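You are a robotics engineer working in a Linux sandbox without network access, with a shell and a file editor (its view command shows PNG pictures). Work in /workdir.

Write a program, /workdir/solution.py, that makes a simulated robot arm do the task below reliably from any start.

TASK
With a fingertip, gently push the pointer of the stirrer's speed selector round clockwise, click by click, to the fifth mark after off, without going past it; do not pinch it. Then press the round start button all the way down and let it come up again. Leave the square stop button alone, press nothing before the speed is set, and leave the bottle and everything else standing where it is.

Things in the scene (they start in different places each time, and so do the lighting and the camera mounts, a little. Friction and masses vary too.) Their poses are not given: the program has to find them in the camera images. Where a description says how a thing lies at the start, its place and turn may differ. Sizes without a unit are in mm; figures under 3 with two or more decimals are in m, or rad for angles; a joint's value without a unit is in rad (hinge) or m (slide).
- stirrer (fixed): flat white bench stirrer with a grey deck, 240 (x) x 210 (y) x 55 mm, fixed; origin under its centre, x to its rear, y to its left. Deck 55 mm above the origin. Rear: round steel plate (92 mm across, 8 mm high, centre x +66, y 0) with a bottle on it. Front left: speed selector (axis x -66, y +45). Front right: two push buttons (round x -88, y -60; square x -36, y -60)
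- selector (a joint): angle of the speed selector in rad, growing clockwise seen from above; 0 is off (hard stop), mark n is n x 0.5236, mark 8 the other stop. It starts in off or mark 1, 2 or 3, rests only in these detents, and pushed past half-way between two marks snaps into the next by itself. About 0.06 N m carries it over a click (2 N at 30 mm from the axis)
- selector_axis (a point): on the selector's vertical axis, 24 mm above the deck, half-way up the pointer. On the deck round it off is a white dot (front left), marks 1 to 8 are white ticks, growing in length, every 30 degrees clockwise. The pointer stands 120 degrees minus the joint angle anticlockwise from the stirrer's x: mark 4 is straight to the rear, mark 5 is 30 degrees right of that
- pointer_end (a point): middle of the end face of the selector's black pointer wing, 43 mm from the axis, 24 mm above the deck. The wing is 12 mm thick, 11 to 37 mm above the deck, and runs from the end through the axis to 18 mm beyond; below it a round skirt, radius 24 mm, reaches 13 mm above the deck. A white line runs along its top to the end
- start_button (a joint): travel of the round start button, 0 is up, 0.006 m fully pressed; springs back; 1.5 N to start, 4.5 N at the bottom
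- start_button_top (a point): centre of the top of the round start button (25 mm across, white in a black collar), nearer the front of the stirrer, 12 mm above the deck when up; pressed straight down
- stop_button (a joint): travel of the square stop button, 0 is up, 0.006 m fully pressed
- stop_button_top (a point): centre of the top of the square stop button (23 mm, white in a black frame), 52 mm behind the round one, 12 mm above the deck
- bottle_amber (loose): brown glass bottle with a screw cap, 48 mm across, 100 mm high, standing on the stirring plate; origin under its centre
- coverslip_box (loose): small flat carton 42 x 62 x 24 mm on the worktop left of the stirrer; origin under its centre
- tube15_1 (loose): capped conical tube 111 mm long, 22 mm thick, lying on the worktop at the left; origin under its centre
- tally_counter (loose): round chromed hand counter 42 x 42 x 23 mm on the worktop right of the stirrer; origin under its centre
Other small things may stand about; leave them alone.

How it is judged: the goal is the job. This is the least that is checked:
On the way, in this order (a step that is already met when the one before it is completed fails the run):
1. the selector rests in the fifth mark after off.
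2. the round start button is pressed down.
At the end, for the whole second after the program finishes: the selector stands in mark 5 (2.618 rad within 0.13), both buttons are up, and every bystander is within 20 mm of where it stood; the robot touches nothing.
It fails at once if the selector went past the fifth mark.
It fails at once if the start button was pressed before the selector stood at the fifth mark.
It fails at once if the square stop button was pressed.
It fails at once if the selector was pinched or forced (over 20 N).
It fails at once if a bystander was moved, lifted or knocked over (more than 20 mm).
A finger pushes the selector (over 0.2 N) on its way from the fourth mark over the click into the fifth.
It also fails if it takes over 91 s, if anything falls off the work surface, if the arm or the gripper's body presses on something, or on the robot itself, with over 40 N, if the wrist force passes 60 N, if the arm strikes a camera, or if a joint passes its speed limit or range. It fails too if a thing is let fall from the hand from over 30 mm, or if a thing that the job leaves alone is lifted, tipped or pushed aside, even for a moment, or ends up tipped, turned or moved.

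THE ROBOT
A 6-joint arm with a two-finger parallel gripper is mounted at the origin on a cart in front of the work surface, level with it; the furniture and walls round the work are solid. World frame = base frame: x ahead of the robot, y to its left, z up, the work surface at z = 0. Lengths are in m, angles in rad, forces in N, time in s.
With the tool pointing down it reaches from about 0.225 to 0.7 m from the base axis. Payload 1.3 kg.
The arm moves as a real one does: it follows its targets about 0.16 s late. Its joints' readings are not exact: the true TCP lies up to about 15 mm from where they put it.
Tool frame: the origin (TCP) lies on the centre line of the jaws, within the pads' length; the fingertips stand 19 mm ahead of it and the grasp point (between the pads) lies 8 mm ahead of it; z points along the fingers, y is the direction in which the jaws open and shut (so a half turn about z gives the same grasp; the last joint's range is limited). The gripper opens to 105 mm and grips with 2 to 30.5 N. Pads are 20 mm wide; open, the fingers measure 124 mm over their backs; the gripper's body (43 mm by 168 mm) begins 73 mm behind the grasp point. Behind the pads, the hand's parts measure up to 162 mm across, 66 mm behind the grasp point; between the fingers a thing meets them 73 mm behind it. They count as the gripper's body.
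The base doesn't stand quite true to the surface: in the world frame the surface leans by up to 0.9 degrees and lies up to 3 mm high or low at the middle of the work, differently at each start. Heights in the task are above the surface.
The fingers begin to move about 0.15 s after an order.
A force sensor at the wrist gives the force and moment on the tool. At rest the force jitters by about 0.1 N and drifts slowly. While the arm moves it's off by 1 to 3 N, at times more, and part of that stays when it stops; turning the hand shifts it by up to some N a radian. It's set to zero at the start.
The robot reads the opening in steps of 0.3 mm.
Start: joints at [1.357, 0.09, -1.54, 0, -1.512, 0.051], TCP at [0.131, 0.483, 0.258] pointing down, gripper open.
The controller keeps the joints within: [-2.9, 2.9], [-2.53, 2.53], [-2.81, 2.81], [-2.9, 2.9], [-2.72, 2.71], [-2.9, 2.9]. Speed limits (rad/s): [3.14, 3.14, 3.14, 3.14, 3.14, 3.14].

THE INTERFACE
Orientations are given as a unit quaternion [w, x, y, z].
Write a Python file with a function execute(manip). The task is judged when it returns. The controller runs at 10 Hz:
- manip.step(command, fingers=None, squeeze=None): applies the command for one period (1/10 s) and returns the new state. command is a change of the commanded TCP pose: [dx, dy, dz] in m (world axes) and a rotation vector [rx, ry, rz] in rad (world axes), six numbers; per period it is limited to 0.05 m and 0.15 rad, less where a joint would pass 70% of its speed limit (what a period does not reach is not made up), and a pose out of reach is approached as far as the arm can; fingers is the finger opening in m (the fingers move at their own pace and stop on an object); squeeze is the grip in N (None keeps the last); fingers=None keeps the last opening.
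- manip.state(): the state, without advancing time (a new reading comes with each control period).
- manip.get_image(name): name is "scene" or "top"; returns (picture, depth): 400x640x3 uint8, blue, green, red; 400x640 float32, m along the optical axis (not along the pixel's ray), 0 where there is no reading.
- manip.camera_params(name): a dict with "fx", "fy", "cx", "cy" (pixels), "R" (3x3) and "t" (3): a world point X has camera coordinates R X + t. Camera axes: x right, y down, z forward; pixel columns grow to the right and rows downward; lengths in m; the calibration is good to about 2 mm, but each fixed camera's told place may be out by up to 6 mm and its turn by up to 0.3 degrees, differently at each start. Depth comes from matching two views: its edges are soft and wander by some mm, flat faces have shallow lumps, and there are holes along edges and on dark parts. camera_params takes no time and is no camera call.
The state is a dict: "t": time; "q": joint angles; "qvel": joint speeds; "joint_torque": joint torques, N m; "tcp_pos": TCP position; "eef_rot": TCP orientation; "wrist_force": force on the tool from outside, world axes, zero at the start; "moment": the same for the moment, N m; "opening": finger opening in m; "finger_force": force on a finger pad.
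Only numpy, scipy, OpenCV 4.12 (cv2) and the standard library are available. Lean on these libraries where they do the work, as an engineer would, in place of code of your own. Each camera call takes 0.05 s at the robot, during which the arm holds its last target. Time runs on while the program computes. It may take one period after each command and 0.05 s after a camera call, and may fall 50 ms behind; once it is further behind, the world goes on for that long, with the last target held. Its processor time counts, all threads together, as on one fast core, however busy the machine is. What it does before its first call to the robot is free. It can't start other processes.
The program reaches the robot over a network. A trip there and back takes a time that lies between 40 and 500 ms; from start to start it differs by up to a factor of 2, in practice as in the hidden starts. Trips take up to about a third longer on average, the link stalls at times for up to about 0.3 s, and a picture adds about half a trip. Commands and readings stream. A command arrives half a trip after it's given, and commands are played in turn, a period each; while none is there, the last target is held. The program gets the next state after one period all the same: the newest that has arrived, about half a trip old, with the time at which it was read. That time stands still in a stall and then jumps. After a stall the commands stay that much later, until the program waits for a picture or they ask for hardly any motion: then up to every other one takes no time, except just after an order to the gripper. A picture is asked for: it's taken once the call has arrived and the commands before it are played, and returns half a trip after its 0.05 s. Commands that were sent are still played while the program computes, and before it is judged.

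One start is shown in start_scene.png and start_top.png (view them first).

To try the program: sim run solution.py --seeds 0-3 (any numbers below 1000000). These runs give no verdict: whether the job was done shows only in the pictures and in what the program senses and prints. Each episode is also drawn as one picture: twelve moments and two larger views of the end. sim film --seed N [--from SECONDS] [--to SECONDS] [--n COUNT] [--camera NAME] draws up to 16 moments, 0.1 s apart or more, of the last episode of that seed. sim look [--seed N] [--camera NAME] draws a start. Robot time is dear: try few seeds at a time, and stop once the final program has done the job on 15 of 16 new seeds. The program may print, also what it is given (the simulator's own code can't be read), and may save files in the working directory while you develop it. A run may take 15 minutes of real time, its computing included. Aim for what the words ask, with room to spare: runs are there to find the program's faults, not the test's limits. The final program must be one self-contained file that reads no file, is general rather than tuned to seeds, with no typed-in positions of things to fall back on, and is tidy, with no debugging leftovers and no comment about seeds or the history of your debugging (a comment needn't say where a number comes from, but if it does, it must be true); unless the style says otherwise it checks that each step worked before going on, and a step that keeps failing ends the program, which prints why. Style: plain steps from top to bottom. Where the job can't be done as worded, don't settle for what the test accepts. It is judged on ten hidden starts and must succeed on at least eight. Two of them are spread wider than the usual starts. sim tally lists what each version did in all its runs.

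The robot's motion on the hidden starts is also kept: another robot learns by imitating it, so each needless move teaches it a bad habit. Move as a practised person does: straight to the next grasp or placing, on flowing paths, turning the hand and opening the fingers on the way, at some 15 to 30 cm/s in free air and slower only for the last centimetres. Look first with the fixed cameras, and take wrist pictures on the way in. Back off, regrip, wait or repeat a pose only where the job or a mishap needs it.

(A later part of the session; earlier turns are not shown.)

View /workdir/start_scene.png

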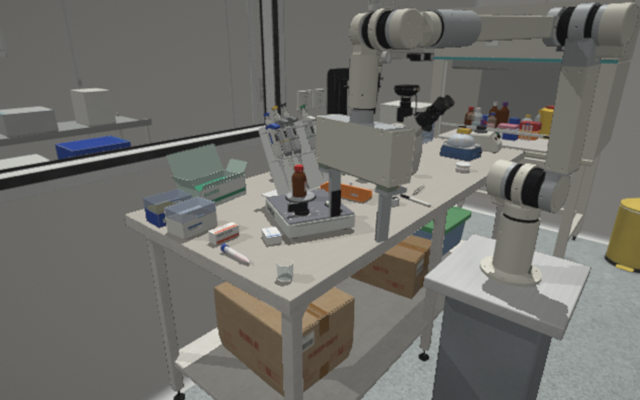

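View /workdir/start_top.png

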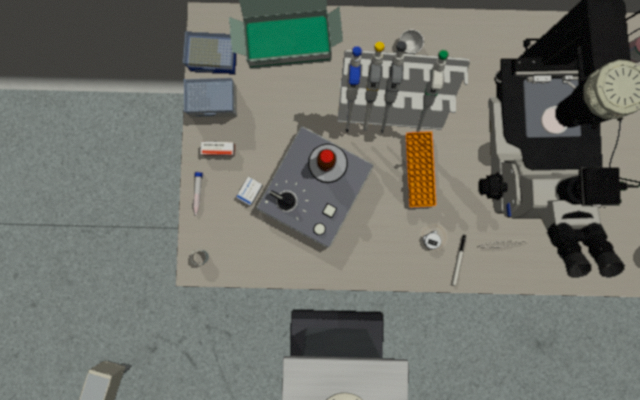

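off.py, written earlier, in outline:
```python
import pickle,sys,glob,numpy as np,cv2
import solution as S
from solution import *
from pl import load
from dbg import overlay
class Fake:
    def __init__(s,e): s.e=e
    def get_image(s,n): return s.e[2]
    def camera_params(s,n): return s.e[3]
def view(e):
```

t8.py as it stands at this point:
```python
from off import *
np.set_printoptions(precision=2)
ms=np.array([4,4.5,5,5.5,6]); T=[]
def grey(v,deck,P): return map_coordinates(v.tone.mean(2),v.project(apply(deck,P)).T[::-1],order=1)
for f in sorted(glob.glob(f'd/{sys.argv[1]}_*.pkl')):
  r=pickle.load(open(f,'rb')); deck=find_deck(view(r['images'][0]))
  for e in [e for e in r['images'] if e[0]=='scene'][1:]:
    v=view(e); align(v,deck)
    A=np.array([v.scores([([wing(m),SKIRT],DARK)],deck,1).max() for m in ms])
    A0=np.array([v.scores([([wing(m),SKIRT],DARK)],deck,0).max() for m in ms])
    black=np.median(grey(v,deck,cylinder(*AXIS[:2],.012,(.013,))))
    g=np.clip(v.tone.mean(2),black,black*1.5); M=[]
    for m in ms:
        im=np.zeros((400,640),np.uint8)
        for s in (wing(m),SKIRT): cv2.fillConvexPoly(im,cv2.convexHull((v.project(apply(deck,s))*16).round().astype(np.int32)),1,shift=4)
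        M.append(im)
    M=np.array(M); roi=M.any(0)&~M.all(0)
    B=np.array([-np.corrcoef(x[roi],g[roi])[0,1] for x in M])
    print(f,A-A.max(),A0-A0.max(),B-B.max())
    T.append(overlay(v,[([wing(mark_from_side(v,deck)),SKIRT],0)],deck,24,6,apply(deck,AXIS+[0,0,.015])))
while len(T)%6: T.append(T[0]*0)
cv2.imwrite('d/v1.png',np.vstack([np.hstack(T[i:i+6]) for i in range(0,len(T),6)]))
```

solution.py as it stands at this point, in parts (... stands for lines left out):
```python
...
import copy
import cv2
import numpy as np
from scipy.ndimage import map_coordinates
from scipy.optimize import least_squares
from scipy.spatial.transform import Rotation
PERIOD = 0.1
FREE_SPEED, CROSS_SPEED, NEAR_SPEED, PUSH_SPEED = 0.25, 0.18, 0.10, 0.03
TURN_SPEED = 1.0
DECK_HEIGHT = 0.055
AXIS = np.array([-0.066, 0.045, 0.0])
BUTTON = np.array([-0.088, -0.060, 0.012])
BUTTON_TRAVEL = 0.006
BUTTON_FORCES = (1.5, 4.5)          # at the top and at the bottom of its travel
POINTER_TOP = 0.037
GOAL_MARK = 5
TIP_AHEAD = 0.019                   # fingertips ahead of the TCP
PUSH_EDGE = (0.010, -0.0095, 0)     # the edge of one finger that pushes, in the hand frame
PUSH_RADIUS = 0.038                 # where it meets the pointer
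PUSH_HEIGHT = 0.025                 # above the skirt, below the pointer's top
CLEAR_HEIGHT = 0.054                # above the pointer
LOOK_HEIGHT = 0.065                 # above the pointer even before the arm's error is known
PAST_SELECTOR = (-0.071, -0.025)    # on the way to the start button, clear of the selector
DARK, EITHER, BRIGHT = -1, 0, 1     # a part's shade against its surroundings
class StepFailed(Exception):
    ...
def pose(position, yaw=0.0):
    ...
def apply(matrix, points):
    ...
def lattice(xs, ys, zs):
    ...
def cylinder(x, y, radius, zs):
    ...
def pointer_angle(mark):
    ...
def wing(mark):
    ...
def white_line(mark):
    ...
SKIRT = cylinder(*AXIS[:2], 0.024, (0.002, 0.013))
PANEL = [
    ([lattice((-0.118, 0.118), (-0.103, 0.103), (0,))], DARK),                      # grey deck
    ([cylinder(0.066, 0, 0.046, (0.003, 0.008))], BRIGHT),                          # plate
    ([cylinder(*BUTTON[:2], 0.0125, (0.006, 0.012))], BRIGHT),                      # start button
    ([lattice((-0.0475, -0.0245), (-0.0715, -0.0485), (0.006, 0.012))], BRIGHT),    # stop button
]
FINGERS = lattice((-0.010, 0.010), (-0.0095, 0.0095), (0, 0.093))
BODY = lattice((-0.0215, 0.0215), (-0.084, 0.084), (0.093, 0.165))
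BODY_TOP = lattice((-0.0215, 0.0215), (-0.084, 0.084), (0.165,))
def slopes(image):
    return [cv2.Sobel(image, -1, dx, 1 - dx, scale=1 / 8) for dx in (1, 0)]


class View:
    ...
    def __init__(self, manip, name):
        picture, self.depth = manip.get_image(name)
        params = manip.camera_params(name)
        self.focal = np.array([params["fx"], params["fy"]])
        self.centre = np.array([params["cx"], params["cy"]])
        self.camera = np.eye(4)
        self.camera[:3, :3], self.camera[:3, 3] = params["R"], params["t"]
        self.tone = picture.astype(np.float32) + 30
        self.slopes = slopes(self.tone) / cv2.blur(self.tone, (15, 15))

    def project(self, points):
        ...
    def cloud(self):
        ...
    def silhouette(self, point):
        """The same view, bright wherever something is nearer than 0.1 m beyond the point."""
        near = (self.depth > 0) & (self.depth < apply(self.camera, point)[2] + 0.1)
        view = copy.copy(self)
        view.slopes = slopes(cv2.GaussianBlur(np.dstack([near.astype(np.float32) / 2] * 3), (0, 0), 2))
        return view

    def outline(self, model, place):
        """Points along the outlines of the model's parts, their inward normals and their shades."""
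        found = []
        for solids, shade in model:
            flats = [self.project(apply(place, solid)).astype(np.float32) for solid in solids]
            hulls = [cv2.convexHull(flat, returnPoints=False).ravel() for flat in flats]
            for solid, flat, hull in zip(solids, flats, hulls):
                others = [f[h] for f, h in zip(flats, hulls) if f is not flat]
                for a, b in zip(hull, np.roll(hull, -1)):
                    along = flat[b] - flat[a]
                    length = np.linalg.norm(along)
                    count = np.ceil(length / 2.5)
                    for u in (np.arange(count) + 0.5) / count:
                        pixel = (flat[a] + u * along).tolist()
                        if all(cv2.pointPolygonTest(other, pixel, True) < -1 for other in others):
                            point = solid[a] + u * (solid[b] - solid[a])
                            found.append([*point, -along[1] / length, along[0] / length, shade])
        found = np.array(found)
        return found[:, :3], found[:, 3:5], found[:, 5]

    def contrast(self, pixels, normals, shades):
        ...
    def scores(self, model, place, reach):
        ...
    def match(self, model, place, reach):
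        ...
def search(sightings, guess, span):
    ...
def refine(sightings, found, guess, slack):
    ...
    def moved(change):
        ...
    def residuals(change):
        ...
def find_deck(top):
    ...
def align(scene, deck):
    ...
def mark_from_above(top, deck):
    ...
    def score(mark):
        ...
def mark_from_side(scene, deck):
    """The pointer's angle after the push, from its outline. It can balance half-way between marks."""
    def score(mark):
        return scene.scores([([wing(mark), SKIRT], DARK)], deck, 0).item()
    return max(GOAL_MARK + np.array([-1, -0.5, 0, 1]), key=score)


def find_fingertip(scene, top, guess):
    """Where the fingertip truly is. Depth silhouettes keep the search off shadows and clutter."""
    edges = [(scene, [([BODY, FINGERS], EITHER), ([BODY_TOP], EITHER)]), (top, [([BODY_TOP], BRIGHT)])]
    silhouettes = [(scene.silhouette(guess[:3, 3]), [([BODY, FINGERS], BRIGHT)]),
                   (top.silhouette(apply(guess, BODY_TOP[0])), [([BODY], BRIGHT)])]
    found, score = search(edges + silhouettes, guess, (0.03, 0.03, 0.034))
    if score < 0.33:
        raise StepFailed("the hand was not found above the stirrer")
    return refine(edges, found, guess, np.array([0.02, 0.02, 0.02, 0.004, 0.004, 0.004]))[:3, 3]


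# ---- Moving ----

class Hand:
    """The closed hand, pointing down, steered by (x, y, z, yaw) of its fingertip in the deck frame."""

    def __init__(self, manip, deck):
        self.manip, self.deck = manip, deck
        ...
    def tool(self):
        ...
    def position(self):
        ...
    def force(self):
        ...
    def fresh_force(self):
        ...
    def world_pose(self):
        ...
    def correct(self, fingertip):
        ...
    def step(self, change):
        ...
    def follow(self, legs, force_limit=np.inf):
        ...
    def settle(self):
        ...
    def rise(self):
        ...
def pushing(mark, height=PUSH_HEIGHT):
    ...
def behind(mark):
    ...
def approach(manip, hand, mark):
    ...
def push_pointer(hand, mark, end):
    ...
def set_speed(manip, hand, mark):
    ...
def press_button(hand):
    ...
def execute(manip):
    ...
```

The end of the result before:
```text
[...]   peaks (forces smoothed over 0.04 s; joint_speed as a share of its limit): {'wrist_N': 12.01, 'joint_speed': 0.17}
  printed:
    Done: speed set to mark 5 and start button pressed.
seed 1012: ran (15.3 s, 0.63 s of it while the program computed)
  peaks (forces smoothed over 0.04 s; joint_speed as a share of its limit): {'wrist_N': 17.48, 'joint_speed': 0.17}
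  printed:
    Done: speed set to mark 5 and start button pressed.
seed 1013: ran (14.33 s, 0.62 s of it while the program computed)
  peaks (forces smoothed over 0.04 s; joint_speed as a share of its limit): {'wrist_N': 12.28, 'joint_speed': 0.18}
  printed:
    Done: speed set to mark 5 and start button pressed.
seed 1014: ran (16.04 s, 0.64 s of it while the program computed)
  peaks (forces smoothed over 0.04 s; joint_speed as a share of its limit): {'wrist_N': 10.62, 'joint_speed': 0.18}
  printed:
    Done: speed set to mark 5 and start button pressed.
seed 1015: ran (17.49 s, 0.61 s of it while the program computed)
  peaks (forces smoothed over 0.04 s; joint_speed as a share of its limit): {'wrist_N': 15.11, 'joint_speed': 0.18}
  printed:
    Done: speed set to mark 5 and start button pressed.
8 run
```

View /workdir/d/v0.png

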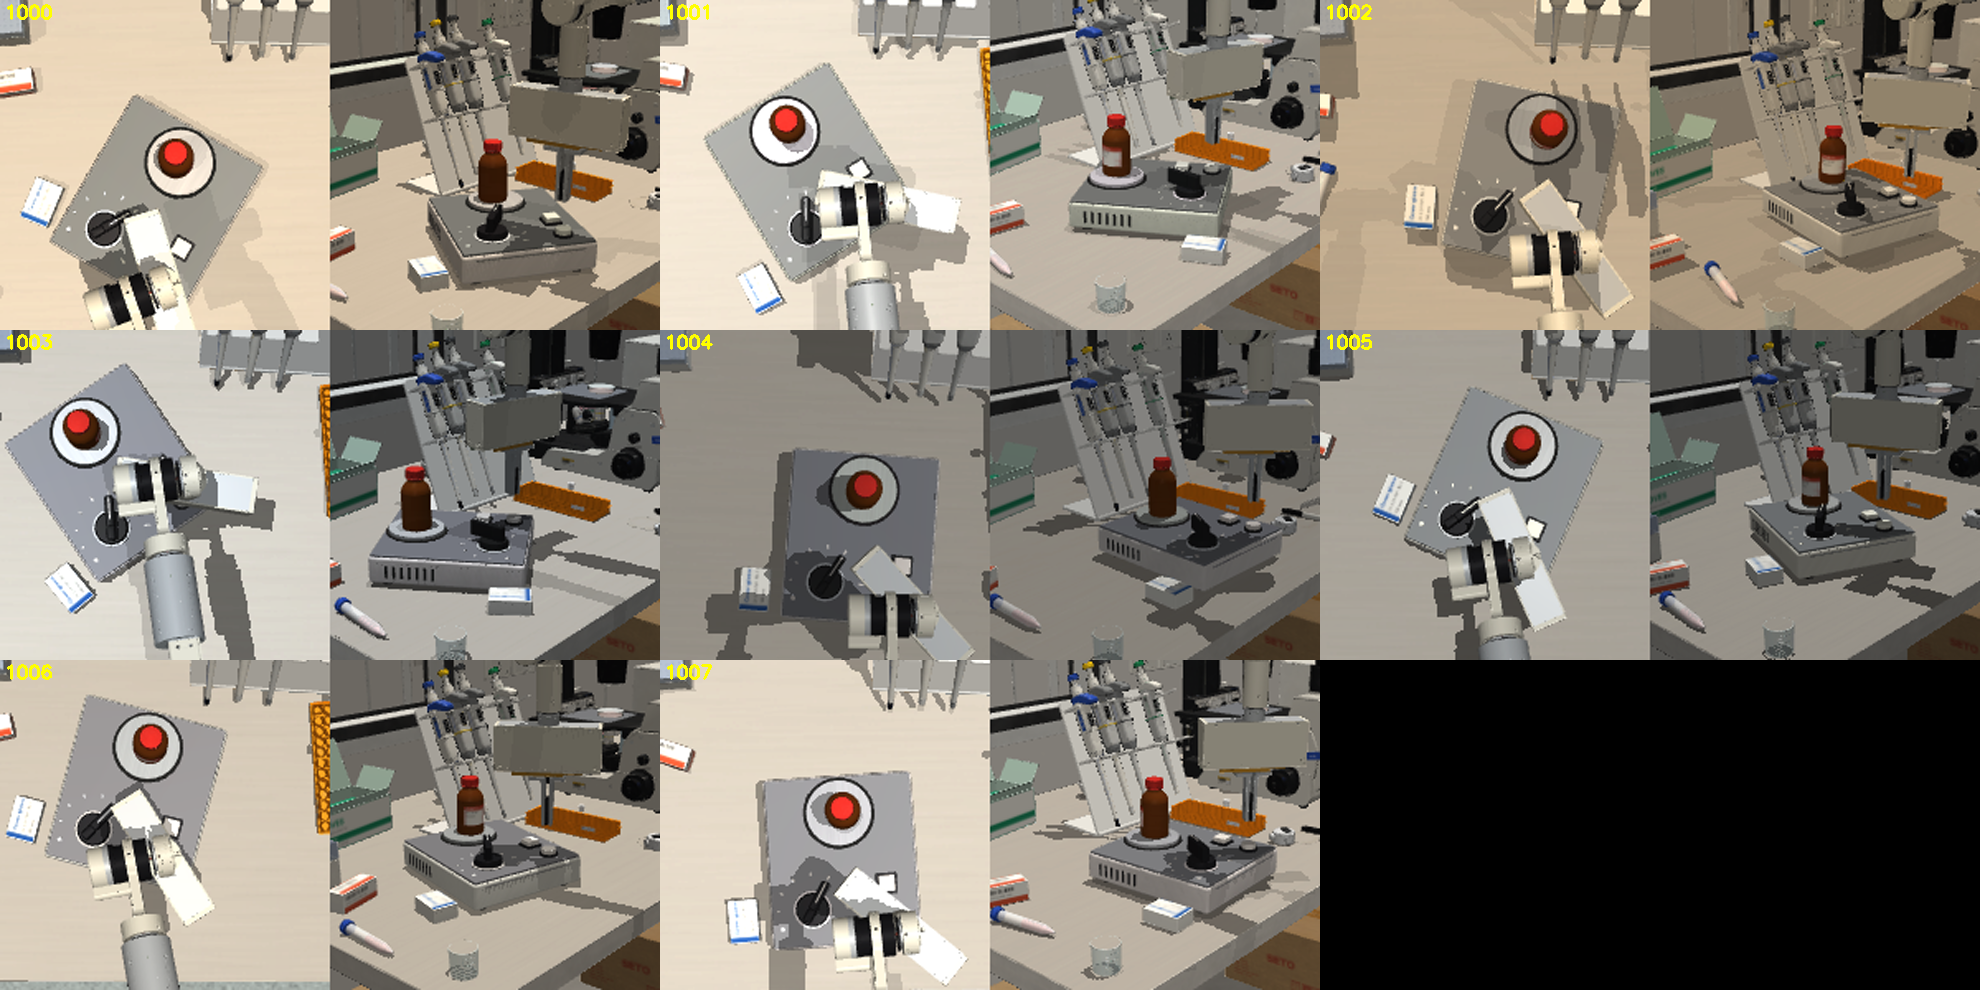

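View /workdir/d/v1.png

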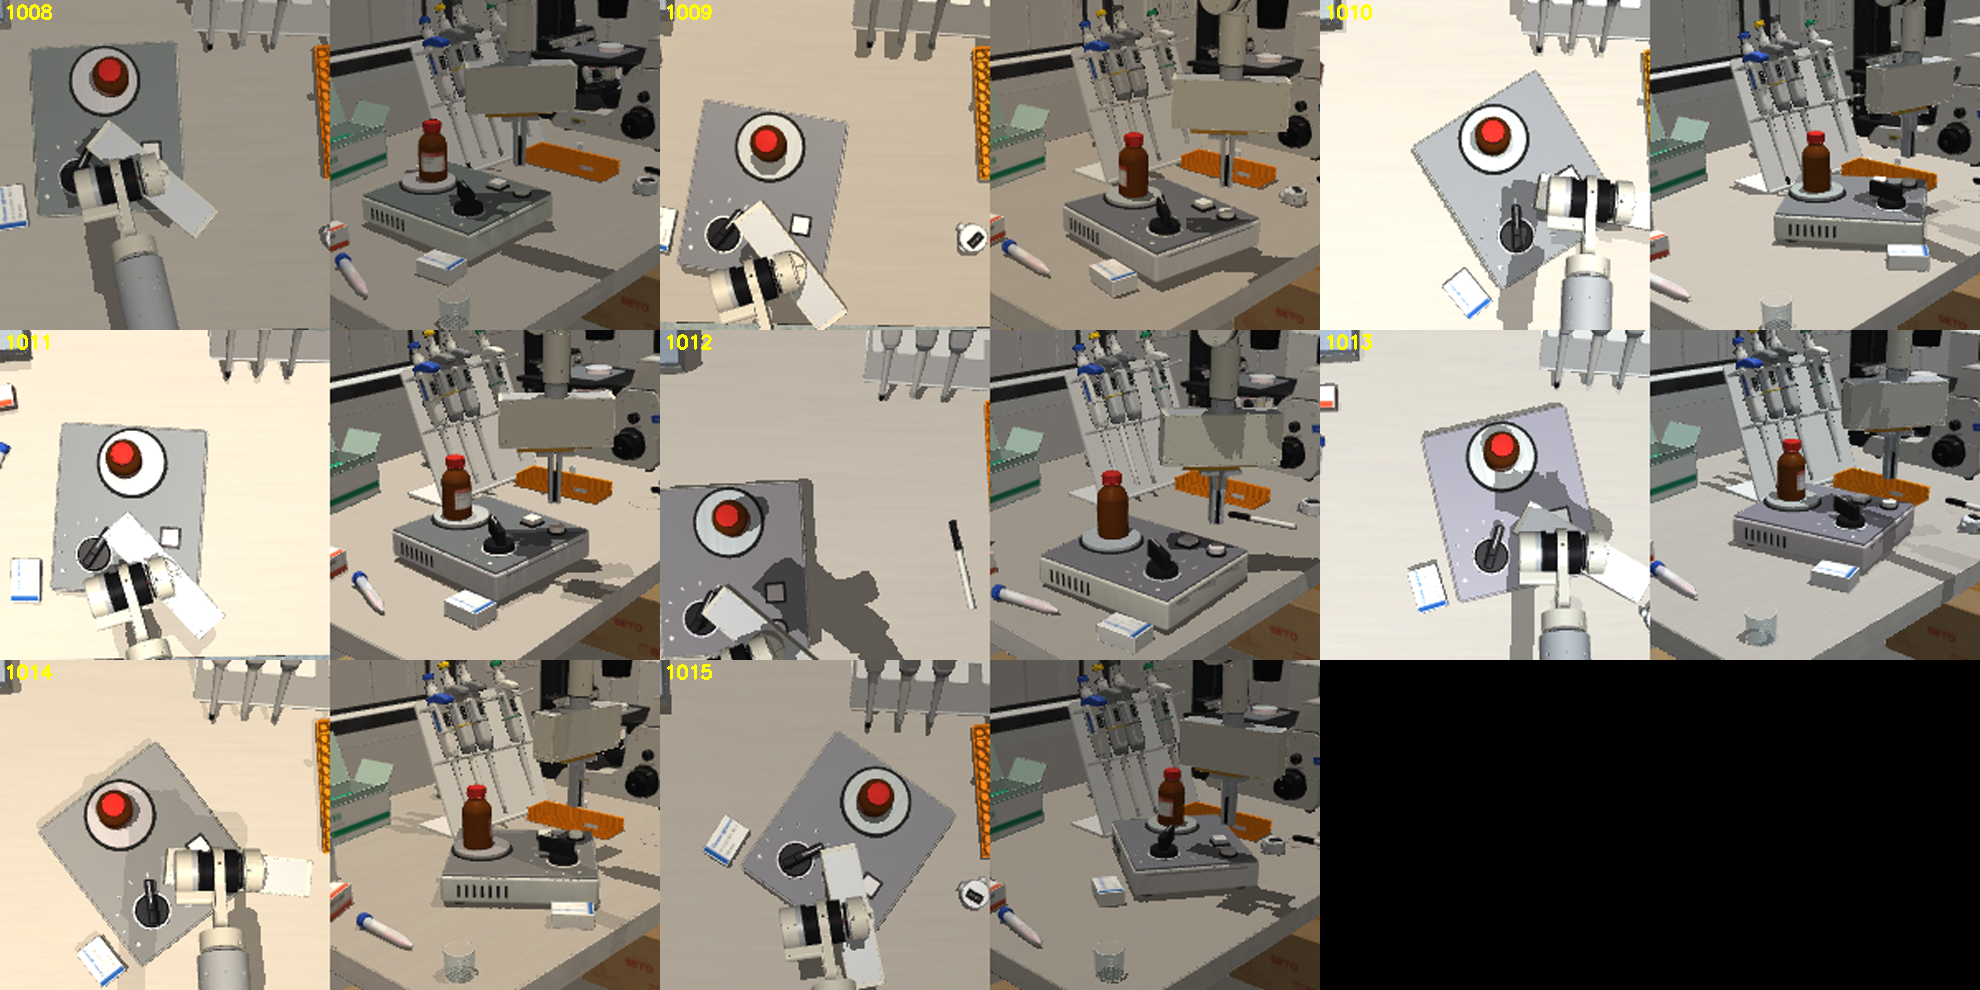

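```bash
cd /workdir; python3 t8.py e | cut -c1-95; python3 t9.py e; python3 - <<'E'
from off import *
for f in sorted(glob.glob('d/e_*.pkl')):
    r=pickle.load(open(f,'rb')); a,b=view(r['images'][0]),view(r['images'][-1]); deck=find_deck(a)
    u,v=a.project(apply(deck,[.066,0,.1])).astype(int); c=[]
    for w in (a,b):
        p=w.picture[v-20:v+20,u-20:u+20].astype(int); c.append(np.argwhere(p[...,2]-p[...,1]>70).mean(0))
    print(f,'cap moved %.2f mm'%(np.linalg.norm(c[0]-c[1])*2.3))
E
sim tally | tail -20; md5sum solution.py; grep -n "open(\|note(\|seed" solution.py
```

```text
d/e_14550.pkl [-0.13 -0.09  0.   -0.1  -0.23] [-0.15 -0.13 -0.01  0.   -0.16] [-0.37 -0.1  -0.0
d/e_31713.pkl [-0.23 -0.17  0.   -0.07 -0.11] [-0.23 -0.17  0.   -0.08 -0.17] [-0.34 -0.22  0. 
d/e_37664.pkl [-0.2  -0.17  0.   -0.14 -0.12] [-0.18 -0.17  0.   -0.17 -0.13] [-0.57 -0.65  0. 
d/e_55931.pkl [-0.18 -0.19  0.   -0.19 -0.31] [-0.24 -0.2   0.   -0.18 -0.3 ] [-0.32 -0.15  0. 
d/e_66499.pkl [-0.24 -0.17  0.   -0.   -0.16] [-0.24 -0.18  0.   -0.04 -0.21] [-0.46 -0.36  0. 
d/e_67979.pkl [-0.21 -0.08  0.   -0.17 -0.25] [-0.25 -0.17  0.   -0.19 -0.29] [-0.36 -0.17  0. 
d/e_76696.pkl [-0.23 -0.14  0.   -0.18 -0.31] [-0.25 -0.18  0.   -0.13 -0.26] [-0.4  -0.16  0. 
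d/e_82127.pkl [-0.14 -0.1   0.   -0.12 -0.09] [-0.19 -0.12  0.   -0.13 -0.08] [-0.32 -0.19  0. 
d/e_14550.pkl spread [0.1 0.2 0.5] scores [67. 55. 56.] {(2.5, 5.0)} gap 1.5 over wing 8.1 body-plate centre 68 bottom 7.2 Fmax 10
d/e_31713.pkl spread [0.3 0.3 0.2] scores [58. 51. 56.] {(1.0, 5.0)} gap 0.6 over wing 10.1 body-plate centre 68 bottom 9.8 Fmax 10
d/e_37664.pkl spread [0.2 0.1 0.1] scores [69. 57. 49.] {(2.0, 5.0)} gap 0.1 over wing 7.8 body-plate centre 69 bottom 4.0 Fmax 11
d/e_55931.pkl spread [0.1 0.1 0.6] scores [65. 51. 52.] {(2.0, 5.0)} gap 1.6 over wing 10.5 body-plate centre 67 bottom 9.5 Fmax 12
d/e_66499.pkl spread [0.1 0.3 0.4] scores [64. 66. 55.] {(3.0, 5.0)} gap 0.5 over wing 10.4 body-plate centre 68 bottom 7.4 Fmax 11
d/e_67979.pkl spread [5.8 8.8 1.3] scores [66. 54. 51.] {(2.125, 5.0)} gap 1.1 over wing 9.4 body-plate centre 68 bottom 7.7 Fmax 13
d/e_76696.pkl spread [0.1 0.1 1. ] scores [64. 63. 58.] {(0.0, 5.0)} gap 1.9 over wing 8.5 body-plate centre 68 bottom 5.7 Fmax 10
d/e_82127.pkl spread [0.3 0.1 0.2] scores [57. 59. 56.] {(3.0, 5.0)} gap 0.1 over wing 11.2 body-plate centre 68 bottom 7.6 Fmax 14
d/e_14550.pkl cap moved 0.11 mm
d/e_31713.pkl cap moved 0.00 mm
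d/e_37664.pkl cap moved 0.14 mm
d/e_55931.pkl cap moved 0.19 mm
d/e_66499.pkl cap moved 0.22 mm
d/e_67979.pkl cap moved 0.03 mm
d/e_76696.pkl cap moved 0.24 mm
d/e_82127.pkl cap moved 0.11 mm
version 1, grab.py: 2 runs, on seeds 0-1; peak wrist force 0 N, highest fall 0 mm, largest shift of a thing to be left alone 0 mm
version 2, grab2.py: 2 runs, on seeds 2-3; peak wrist force 0 N, highest fall 0 mm, largest shift of a thing to be left alone 0 mm
version 3, grab.py: 8 runs, on seeds 4-11; peak wrist force 0 N, highest fall 0 mm, largest shift of a thing to be left alone 0 mm
version 4, rec.py: 4 runs, on seeds 2-5; peak wrist force 23 N, highest fall 0 mm, largest shift of a thing to be left alone 0 mm
version 5, rec.py: 6 runs, on seeds 10-15; peak wrist force 20 N, highest fall 0 mm, largest shift of a thing to be left alone 0 mm
version 6, rec.py: 4 runs, on seeds 11,14,16-17; peak wrist force 16 N, highest fall 0 mm, largest shift of a thing to be left alone 0 mm
version 7, rec.py: 4 runs, on seeds 1,6-7,9; peak wrist force 12 N, highest fall 0 mm, largest shift of a thing to be left alone 0 mm
version 8, rec.py: 8 runs, on seeds 1000-1007; peak wrist force 16 N, highest fall 0 mm, largest shift of a thing to be left alone 0 mm
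version 9, solution.py as it stands: 8 runs, on seeds 1008-1015; peak wrist force 18 N, highest fall 0 mm, largest shift of a thing to be left alone 0 mm
2c4af18c169adc73b26d7e1f2250291b  solution.py
```

```bash
cd /workdir; cat > t11.py <<'E'
from off import *
rng=np.random.default_rng(1)
def dim(e,g,n): return (e[0],e[1],(np.clip(e[2][0]*g+rng.normal(0,n,e[2][0].shape),0,255).astype(np.uint8),e[2][1]),e[3])
d=load('d/e_67979.pkl'); im=d['r']['images']; T=[]
for g,n in ((1,0),(.55,2),(1.5,2)):
    deck=find_deck(view(dim(im[0],g,n))); t,s=view(dim(im[1],g,n)),view(dim(im[2],g,n)); align(s,deck); h0,o=cmdpose(d,im[1][1]); errs=[]
    for k in range(8):
        sh=rng.uniform(-1,1,3)*[.02,.02,.022]*(k>0); h=pose(o+sh)@h0
        e=find_fingertip(s,t,h)-h0[:3,3]-o; errs.append(np.linalg.norm(e)*1000)
        if errs[-1]>4 or k==0:
            print(g,sh*1000,e*1000); h[:3,3]=e+h0[:3,3]+o
            T.append(np.vstack([overlay(t,[([BODY_TOP],0)],h,52,4),overlay(s,[([BODY,FINGERS],0),([BODY_TOP],0)],h,52,4)]))
    print(g,np.array(errs))
cv2.imwrite('d/v1.png',np.hstack(T[:5]))
E
python3 t11.py
```

View /workdir/d/v1.png

```text
1 [-0. -0.  0.] [0.  0.  0.1]
1 [0.1 0.2 0.1 0.1 0.1 0.  0.1 0. ]
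0.55 [-0. -0.  0.] [ 0.  -0.1  0.2]
0.55 [ 4.5 -4.1 15. ] [-8.6 13.9  2.3]
0.55 [ 0.2 16.5  0.1  0.3  0.2  0.1  0.3  0.4]
1.5 [-0. -0.  0.] [ 0.   0.  -0.3]
1.5 [ 4.8  6.  15.6] [-5.3  9.   1.1]
1.5 [ 0.3  0.3  0.4  0.4  0.2  0.2  0.3 10.5]
```

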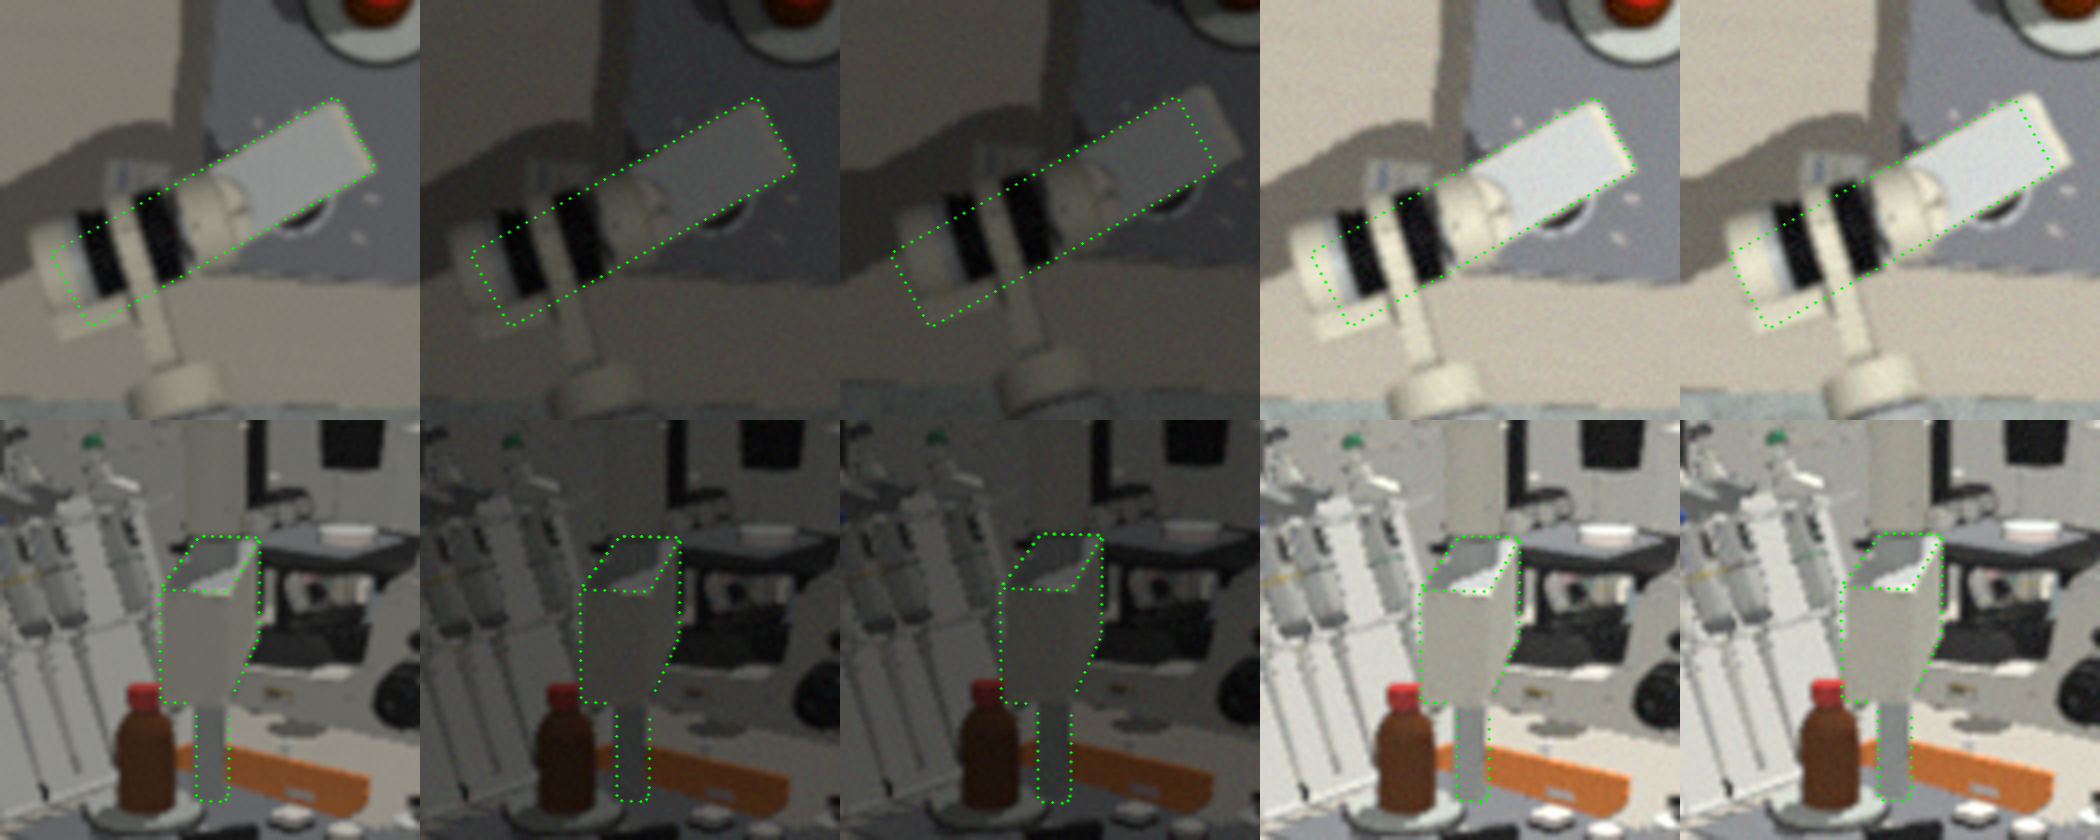

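```bash
cd /workdir; cp solution.py d/sol_old.py; python3 - <<'E'
s=open('solution.py').read()
s=s.replace('''    def outline(self, model, place):''','''    def unobstructed(self, point):
        """The same view, without the edges on and around whatever stands well in front of the point."""
        in_front = (self.depth > 0) & (self.depth < apply(self.camera, point)[2] - 0.06)
        view = copy.copy(self)
        view.slopes = self.slopes * (1 - cv2.dilate(in_front.astype(np.float32), np.ones((13, 13))))[..., None]
        return view

    def outline(self, model, place):''')
s=s.replace("    return [cv2.Sobel(image, -1, dx, 1 - dx, scale=1 / 8) for dx in (1, 0)]","    return np.array([cv2.Sobel(image, -1, dx, 1 - dx, scale=1 / 8) for dx in (1, 0)])")
a=s.index("def find_fingertip"); b=s.index("    found, score = search(edges")
s=s[:a]+'''def find_fingertip(scene, top, guess):
    """Where the fingertip truly is.

    Depth silhouettes keep the search off shadows and clutter. The wrist is left out of the top view,
    where its edges could pass for the end of the hand that it hides.
    """
    body_top = apply(guess, BODY_TOP.mean(axis=0))
    edges = [(scene, [([BODY, FINGERS], EITHER), ([BODY_TOP], EITHER)]),
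             (top.unobstructed(body_top), [([BODY_TOP], BRIGHT)])]
    silhouettes = [(scene.silhouette(guess[:3, 3]), [([BODY, FINGERS], BRIGHT)]),
                   (top.silhouette(body_top).unobstructed(body_top), [([BODY], BRIGHT)])]
'''+s[b:]
s=s.replace("        self.tone = picture.astype(np.float32) + 30\n        self.slopes = slopes(self.tone) / cv2.blur(self.tone, (15, 15))","        tone = picture.astype(np.float32) + 30\n        self.slopes = slopes(tone) / cv2.blur(tone, (15, 15))")
open('solution.py','w').write(s)
E
cat > t12.py <<'E'
from off import *
sys.path.insert(0,'d'); import sol_old as O
rng=np.random.default_rng(1)
def dim(e,g,n): return (e[0],e[1],(np.clip(e[2][0]*g+rng.normal(0,n,e[2][0].shape),0,255).astype(np.uint8),e[2][1]),e[3])
log=[]
def spy(sightings,guess,span):
    grid = lattice(*[np.arange(-s, s + 0.001, 0.002) for s in span]); total=0
    for view, model in sightings:
        middle = apply(guess, model[0][0][0].mean(axis=0)); shifts = view.project(middle + grid) - view.project(middle); reach = int(abs(shifts).max()) + 1
        total += map_coordinates(view.scores(model, guess, reach), (shifts + reach).T[::-1], order=1)
    total/=len(sightings); far=np.linalg.norm(grid-grid[total.argmax()],axis=1)>.008
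    log.append((total.max(),total.max()-total[far].max())); return pose(grid[total.argmax()])@guess,total.max()
for f in sorted(glob.glob(f'd/{sys.argv[1]}_*.pkl')):
    d=load(f); im=d['r']['images']; deck=find_deck(view(im[0])); h0,o=cmdpose(d,im[1][1]); res={O:[],S:[]}
    for g,n in ((1,0),(.55,2),(1.5,2)):
        t,s=view(dim(im[1],g,n)),view(dim(im[2],g,n)); align(s,deck)
        for k in range(4):
            h=pose(o+rng.uniform(-1,1,3)*[.02,.02,.022]*(k>0))@h0
            for M in res:
                keep=M.search; M.search=spy
                try: e=M.find_fingertip(s,t,h)-h0[:3,3]-o
                except Exception: e=np.full(3,np.nan)
                M.search=keep; res[M].append([np.linalg.norm(e[:2])*1000,*log[-1]])
    print(f,*['| err %4.1f score %.2f margin min %.3f med %.3f'%(r[:,0].max(),r[:,1].min(),r[:,2].min(),np.median(r[:,2])) for r in map(np.array,res.values())])
E
python3 t12.py '[b-e]'
```

```text
d/b_21432.pkl | err  0.2 score 0.51 margin min 0.035 med 0.049 | err  0.2 score 0.45 margin min 0.036 med 0.049
d/b_46790.pkl | err  0.3 score 0.54 margin min 0.018 med 0.030 | err  0.7 score 0.43 margin min 0.022 med 0.030
d/b_47286.pkl | err  0.3 score 0.54 margin min 0.011 med 0.023 | err  0.6 score 0.43 margin min 0.022 med 0.028
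d/b_81426.pkl | err  0.2 score 0.54 margin min 0.006 med 0.020 | err  0.4 score 0.45 margin min 0.028 med 0.036
d/c_00063.pkl | err  0.2 score 0.52 margin min 0.047 med 0.063 | err  0.4 score 0.46 margin min 0.055 med 0.066
d/c_08881.pkl | err  0.4 score 0.54 margin min 0.034 med 0.043 | err  0.5 score 0.45 margin min 0.032 med 0.042
d/c_55639.pkl | err  0.2 score 0.57 margin min 0.035 med 0.066 | err  0.3 score 0.46 margin min 0.041 med 0.058
d/c_83502.pkl | err  0.1 score 0.51 margin min 0.024 med 0.033 | err  0.5 score 0.42 margin min 0.014 med 0.018
d/d_07244.pkl | err  0.2 score 0.49 margin min 0.029 med 0.037 | err  0.3 score 0.42 margin min 0.026 med 0.033
d/d_47300.pkl | err  0.8 score 0.55 margin min 0.041 med 0.051 | err  0.8 score 0.44 margin min 0.030 med 0.043
d/d_70314.pkl | err  0.4 score 0.53 margin min 0.020 med 0.035 | err  0.8 score 0.47 margin min 0.014 med 0.028
d/d_84776.pkl | err  0.1 score 0.55 margin min 0.054 med 0.065 | err  0.1 score 0.48 margin min 0.042 med 0.056
d/e_14550.pkl | err  0.1 score 0.54 margin min 0.037 med 0.056 | err  0.2 score 0.46 margin min 0.039 med 0.051
d/e_31713.pkl | err  0.2 score 0.54 margin min 0.004 med 0.031 | err  0.2 score 0.44 margin min 0.007 med 0.021
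d/e_37664.pkl | err  0.1 score 0.50 margin min 0.053 med 0.056 | err  0.1 score 0.41 margin min 0.045 med 0.054
d/e_55931.pkl | err  0.1 score 0.50 margin min 0.008 med 0.014 | err  0.2 score 0.40 margin min 0.013 med 0.021
d/e_66499.pkl | err  0.4 score 0.55 margin min 0.044 med 0.070 | err  0.5 score 0.46 margin min 0.046 med 0.063
d/e_67979.pkl | err 10.2 score 0.51 margin min 0.008 med 0.017 | err  0.4 score 0.39 margin min 0.017 med 0.034
d/e_76696.pkl | err  0.2 score 0.54 margin min 0.040 med 0.053 | err  0.2 score 0.46 margin min 0.041 med 0.053
d/e_82127.pkl | err  0.1 score 0.55 margin min 0.037 med 0.058 | err  0.3 score 0.46 margin min 0.036 med 0.055
```

```bash
cd /workdir; python3 - <<'E'
s=open('solution.py').read()
a=s.index("def find_fingertip"); b=s.index("# ---- Moving ----")
s=s[:a]+'''def find_fingertip(scene, top, guess):
    """Where the fingertip truly is.

    Depth silhouettes keep the search off shadows and clutter. The wrist is left out of the top view,
    where its edges could pass for the end of the hand that it hides.
    """
    body_top = apply(guess, BODY_TOP.mean(axis=0))
    scene_edges = (scene, [([BODY, FINGERS], EITHER), ([BODY_TOP], EITHER)])
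    scene_shape = (scene.silhouette(guess[:3, 3]), [([BODY, FINGERS], BRIGHT)])
    top_edges = (top.unobstructed(body_top), [([BODY_TOP], BRIGHT)])
    top_shape = (top.silhouette(body_top).unobstructed(body_top), [([BODY], BRIGHT)])
    found, score = search([scene_edges, scene_shape, top_edges, top_shape], guess, (0.03, 0.03, 0.034))
    if score < 0.3:
        raise StepFailed("the hand was not found above the stirrer")
    slack = np.array([0.02, 0.02, 0.02, 0.004, 0.004, 0.004])
    found = refine([scene_edges, top_edges], found, guess, slack)

    # The scene view says little about distance along its own line of sight: the top view decides that.
    sight = apply(guess, BODY.mean(axis=0)) - np.linalg.inv(scene.camera)[:3, 3]
    slid = [pose(sight / np.linalg.norm(sight) * s) @ found for s in np.linspace(-0.02, 0.02, 21)]
    found = max(slid, key=lambda place: sum(view.scores(model, place, 0).item()
                                            for view, model in (top_edges, top_shape)))
    return refine([scene_edges, top_edges], found, guess, slack)[:3, 3]


'''+s[b:]
open('solution.py','w').write(s)
E
cat > t13.py <<'E'
from off import *
import builtins,time
rng=np.random.default_rng(1)
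def dim(e,g,n): return (e[0],e[1],(np.clip(e[2][0]*g+rng.normal(0,n,e[2][0].shape),0,255).astype(np.uint8),e[2][1]),e[3])
mg=[]
def mx(it,key=None):
    it=list(it)
    if len(it)==21:
        s=np.array([key(x) for x in it]); mg.append(s.max()-s[abs(np.arange(21)-s.argmax())>=4].max())
    return builtins.max(it,key=key)
S.max=mx; s0=S.search
for f in sorted(glob.glob(f'd/{sys.argv[1]}_*.pkl')):
    d=load(f); im=d['r']['images']; deck=find_deck(view(im[0])); h0,o=cmdpose(d,im[1][1]); E=[]; mg.clear()
    for g,n in ((1,0),(.55,2),(1.5,2)):
        t,s=view(dim(im[1],g,n)),view(dim(im[2],g,n)); align(s,deck)
        ray=apply(h0,[0,0,.13])-np.linalg.inv(s.camera)[:3,3]; ray/=np.linalg.norm(ray)
        for k in (0,0,-.014,.014):
            h=pose(o+rng.uniform(-1,1,3)*[.02,.02,.022])@h0
            def bad(*a):
                p,sc=s0(*a); return pose(ray*k)@p,sc
            S.search=bad; t1=time.process_time(); E.append((find_fingertip(s,t,h)-h0[:3,3]-o)*1000); t1=time.process_time()-t1; S.search=s0
    print(f,'err',abs(np.array(E)).max(0),'margin min %.3f med %.3f'%(min(mg),np.median(mg)),round(t1,2))
E
python3 t13.py '[b-e]'
```

```text
d/b_21432.pkl err [0.1 0.1 2.2] margin min 0.194 med 0.250 0.13
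d/b_46790.pkl err [0.4 0.5 1.1] margin min 0.051 med 0.115 0.14
d/b_47286.pkl err [0.5 0.4 1.6] margin min 0.076 med 0.111 0.15
d/b_81426.pkl err [0.3 0.1 1.4] margin min 0.137 med 0.143 0.14
d/c_00063.pkl err [0.3 0.3 1.6] margin min 0.406 med 0.441 0.16
d/c_08881.pkl err [0.4 0.2 2.2] margin min 0.153 med 0.186 0.14
d/c_55639.pkl err [0.2 0.3 1.9] margin min 0.208 med 0.279 0.14
d/c_83502.pkl err [0.3 0.4 1.4] margin min 0.048 med 0.153 0.15
d/d_07244.pkl err [0.2 0.2 1.7] margin min 0.103 med 0.134 0.15
d/d_47300.pkl err [0.8 0.1 4.1] margin min 0.130 med 0.175 0.13
d/d_70314.pkl err [0.5 0.7 1.5] margin min 0.013 med 0.118 0.15
d/d_84776.pkl err [0.1 0.1 1.5] margin min 0.226 med 0.253 0.14
d/e_14550.pkl err [0.1 0.2 0.4] margin min 0.201 med 0.219 0.14
d/e_31713.pkl err [15.9 18.3  5.3] margin min 0.090 med 0.119 0.13
d/e_37664.pkl err [0.1 0.  0.1] margin min 0.241 med 0.276 0.15
d/e_55931.pkl err [0.2 0.1 0.9] margin min 0.107 med 0.118 0.13
d/e_66499.pkl err [0.3 0.5 0.5] margin min 0.285 med 0.297 0.14
d/e_67979.pkl err [0.3 0.2 0.8] margin min 0.083 med 0.145 0.13
d/e_76696.pkl err [0.1 0.2 1. ] margin min 0.377 med 0.403 0.14
d/e_82127.pkl err [0.1 0.3 0.1] margin min 0.230 med 0.354 0.14
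```

```bash
cd /workdir; cat > t14.py <<'E'
from off import *
import builtins
rng=np.random.default_rng(2)
def dim(e,g,n): return (e[0],e[1],(np.clip(e[2][0]*g+rng.normal(0,n,e[2][0].shape),0,255).astype(np.uint8),e[2][1]),e[3])
mg=[]
def mx(it,key=None):
    it=list(it)
    if len(it)>20: mg.append(np.array([key(x) for x in it]))
    return builtins.max(it,key=key)
s0=S.search; T=[]
d=load('d/e_31713.pkl'); im=d['r']['images']; deck=find_deck(view(im[0])); h0,o=cmdpose(d,im[1][1]); S.max=mx
for g,n in ((1,0),(.55,2),(1.5,2)):
    t,s=view(dim(im[1],g,n)),view(dim(im[2],g,n)); align(s,deck)
    ray=apply(h0,[0,0,.13])-np.linalg.inv(s.camera)[:3,3]; ray/=np.linalg.norm(ray)
    for k in (0,0,0,0,-.014,.014,-.014,.014):
        h=pose(o+rng.uniform(-1,1,3)*[.02,.02,.022])@h0
        def bad(*a):
            p,sc=s0(*a); bad.p=(p[:3,3]-h0[:3,3]-o)*1000; return pose(ray*k)@p,sc
        S.search=bad; e=(find_fingertip(s,t,h)-h0[:3,3]-o)*1000; S.search=s0
        if abs(e).max()>3 or abs(bad.p).max()>4 or not T:
            print(g,k,bad.p,e,(mg[-1]*100).round()); h[:3,3]=e/1000+h0[:3,3]+o
            T.append(np.vstack([overlay(t,[([BODY_TOP],0)],h,52,4),overlay(s,[([BODY,FINGERS],0),([BODY_TOP],0)],h,52,4)]))
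cv2.imwrite('d/v1.png',np.hstack(T[:4]))
E
python3 t14.py
```

View /workdir/d/v1.png

```text
1 0 [-1.3  3.5 -1.6] [-0.1  0.1  0.8] [31. 32. 34. 37. 39. 43. 45. 47. 50. 57. 58. 55. 47. 43. 42. 41. 42. 42. 43. 45. 47.]
```

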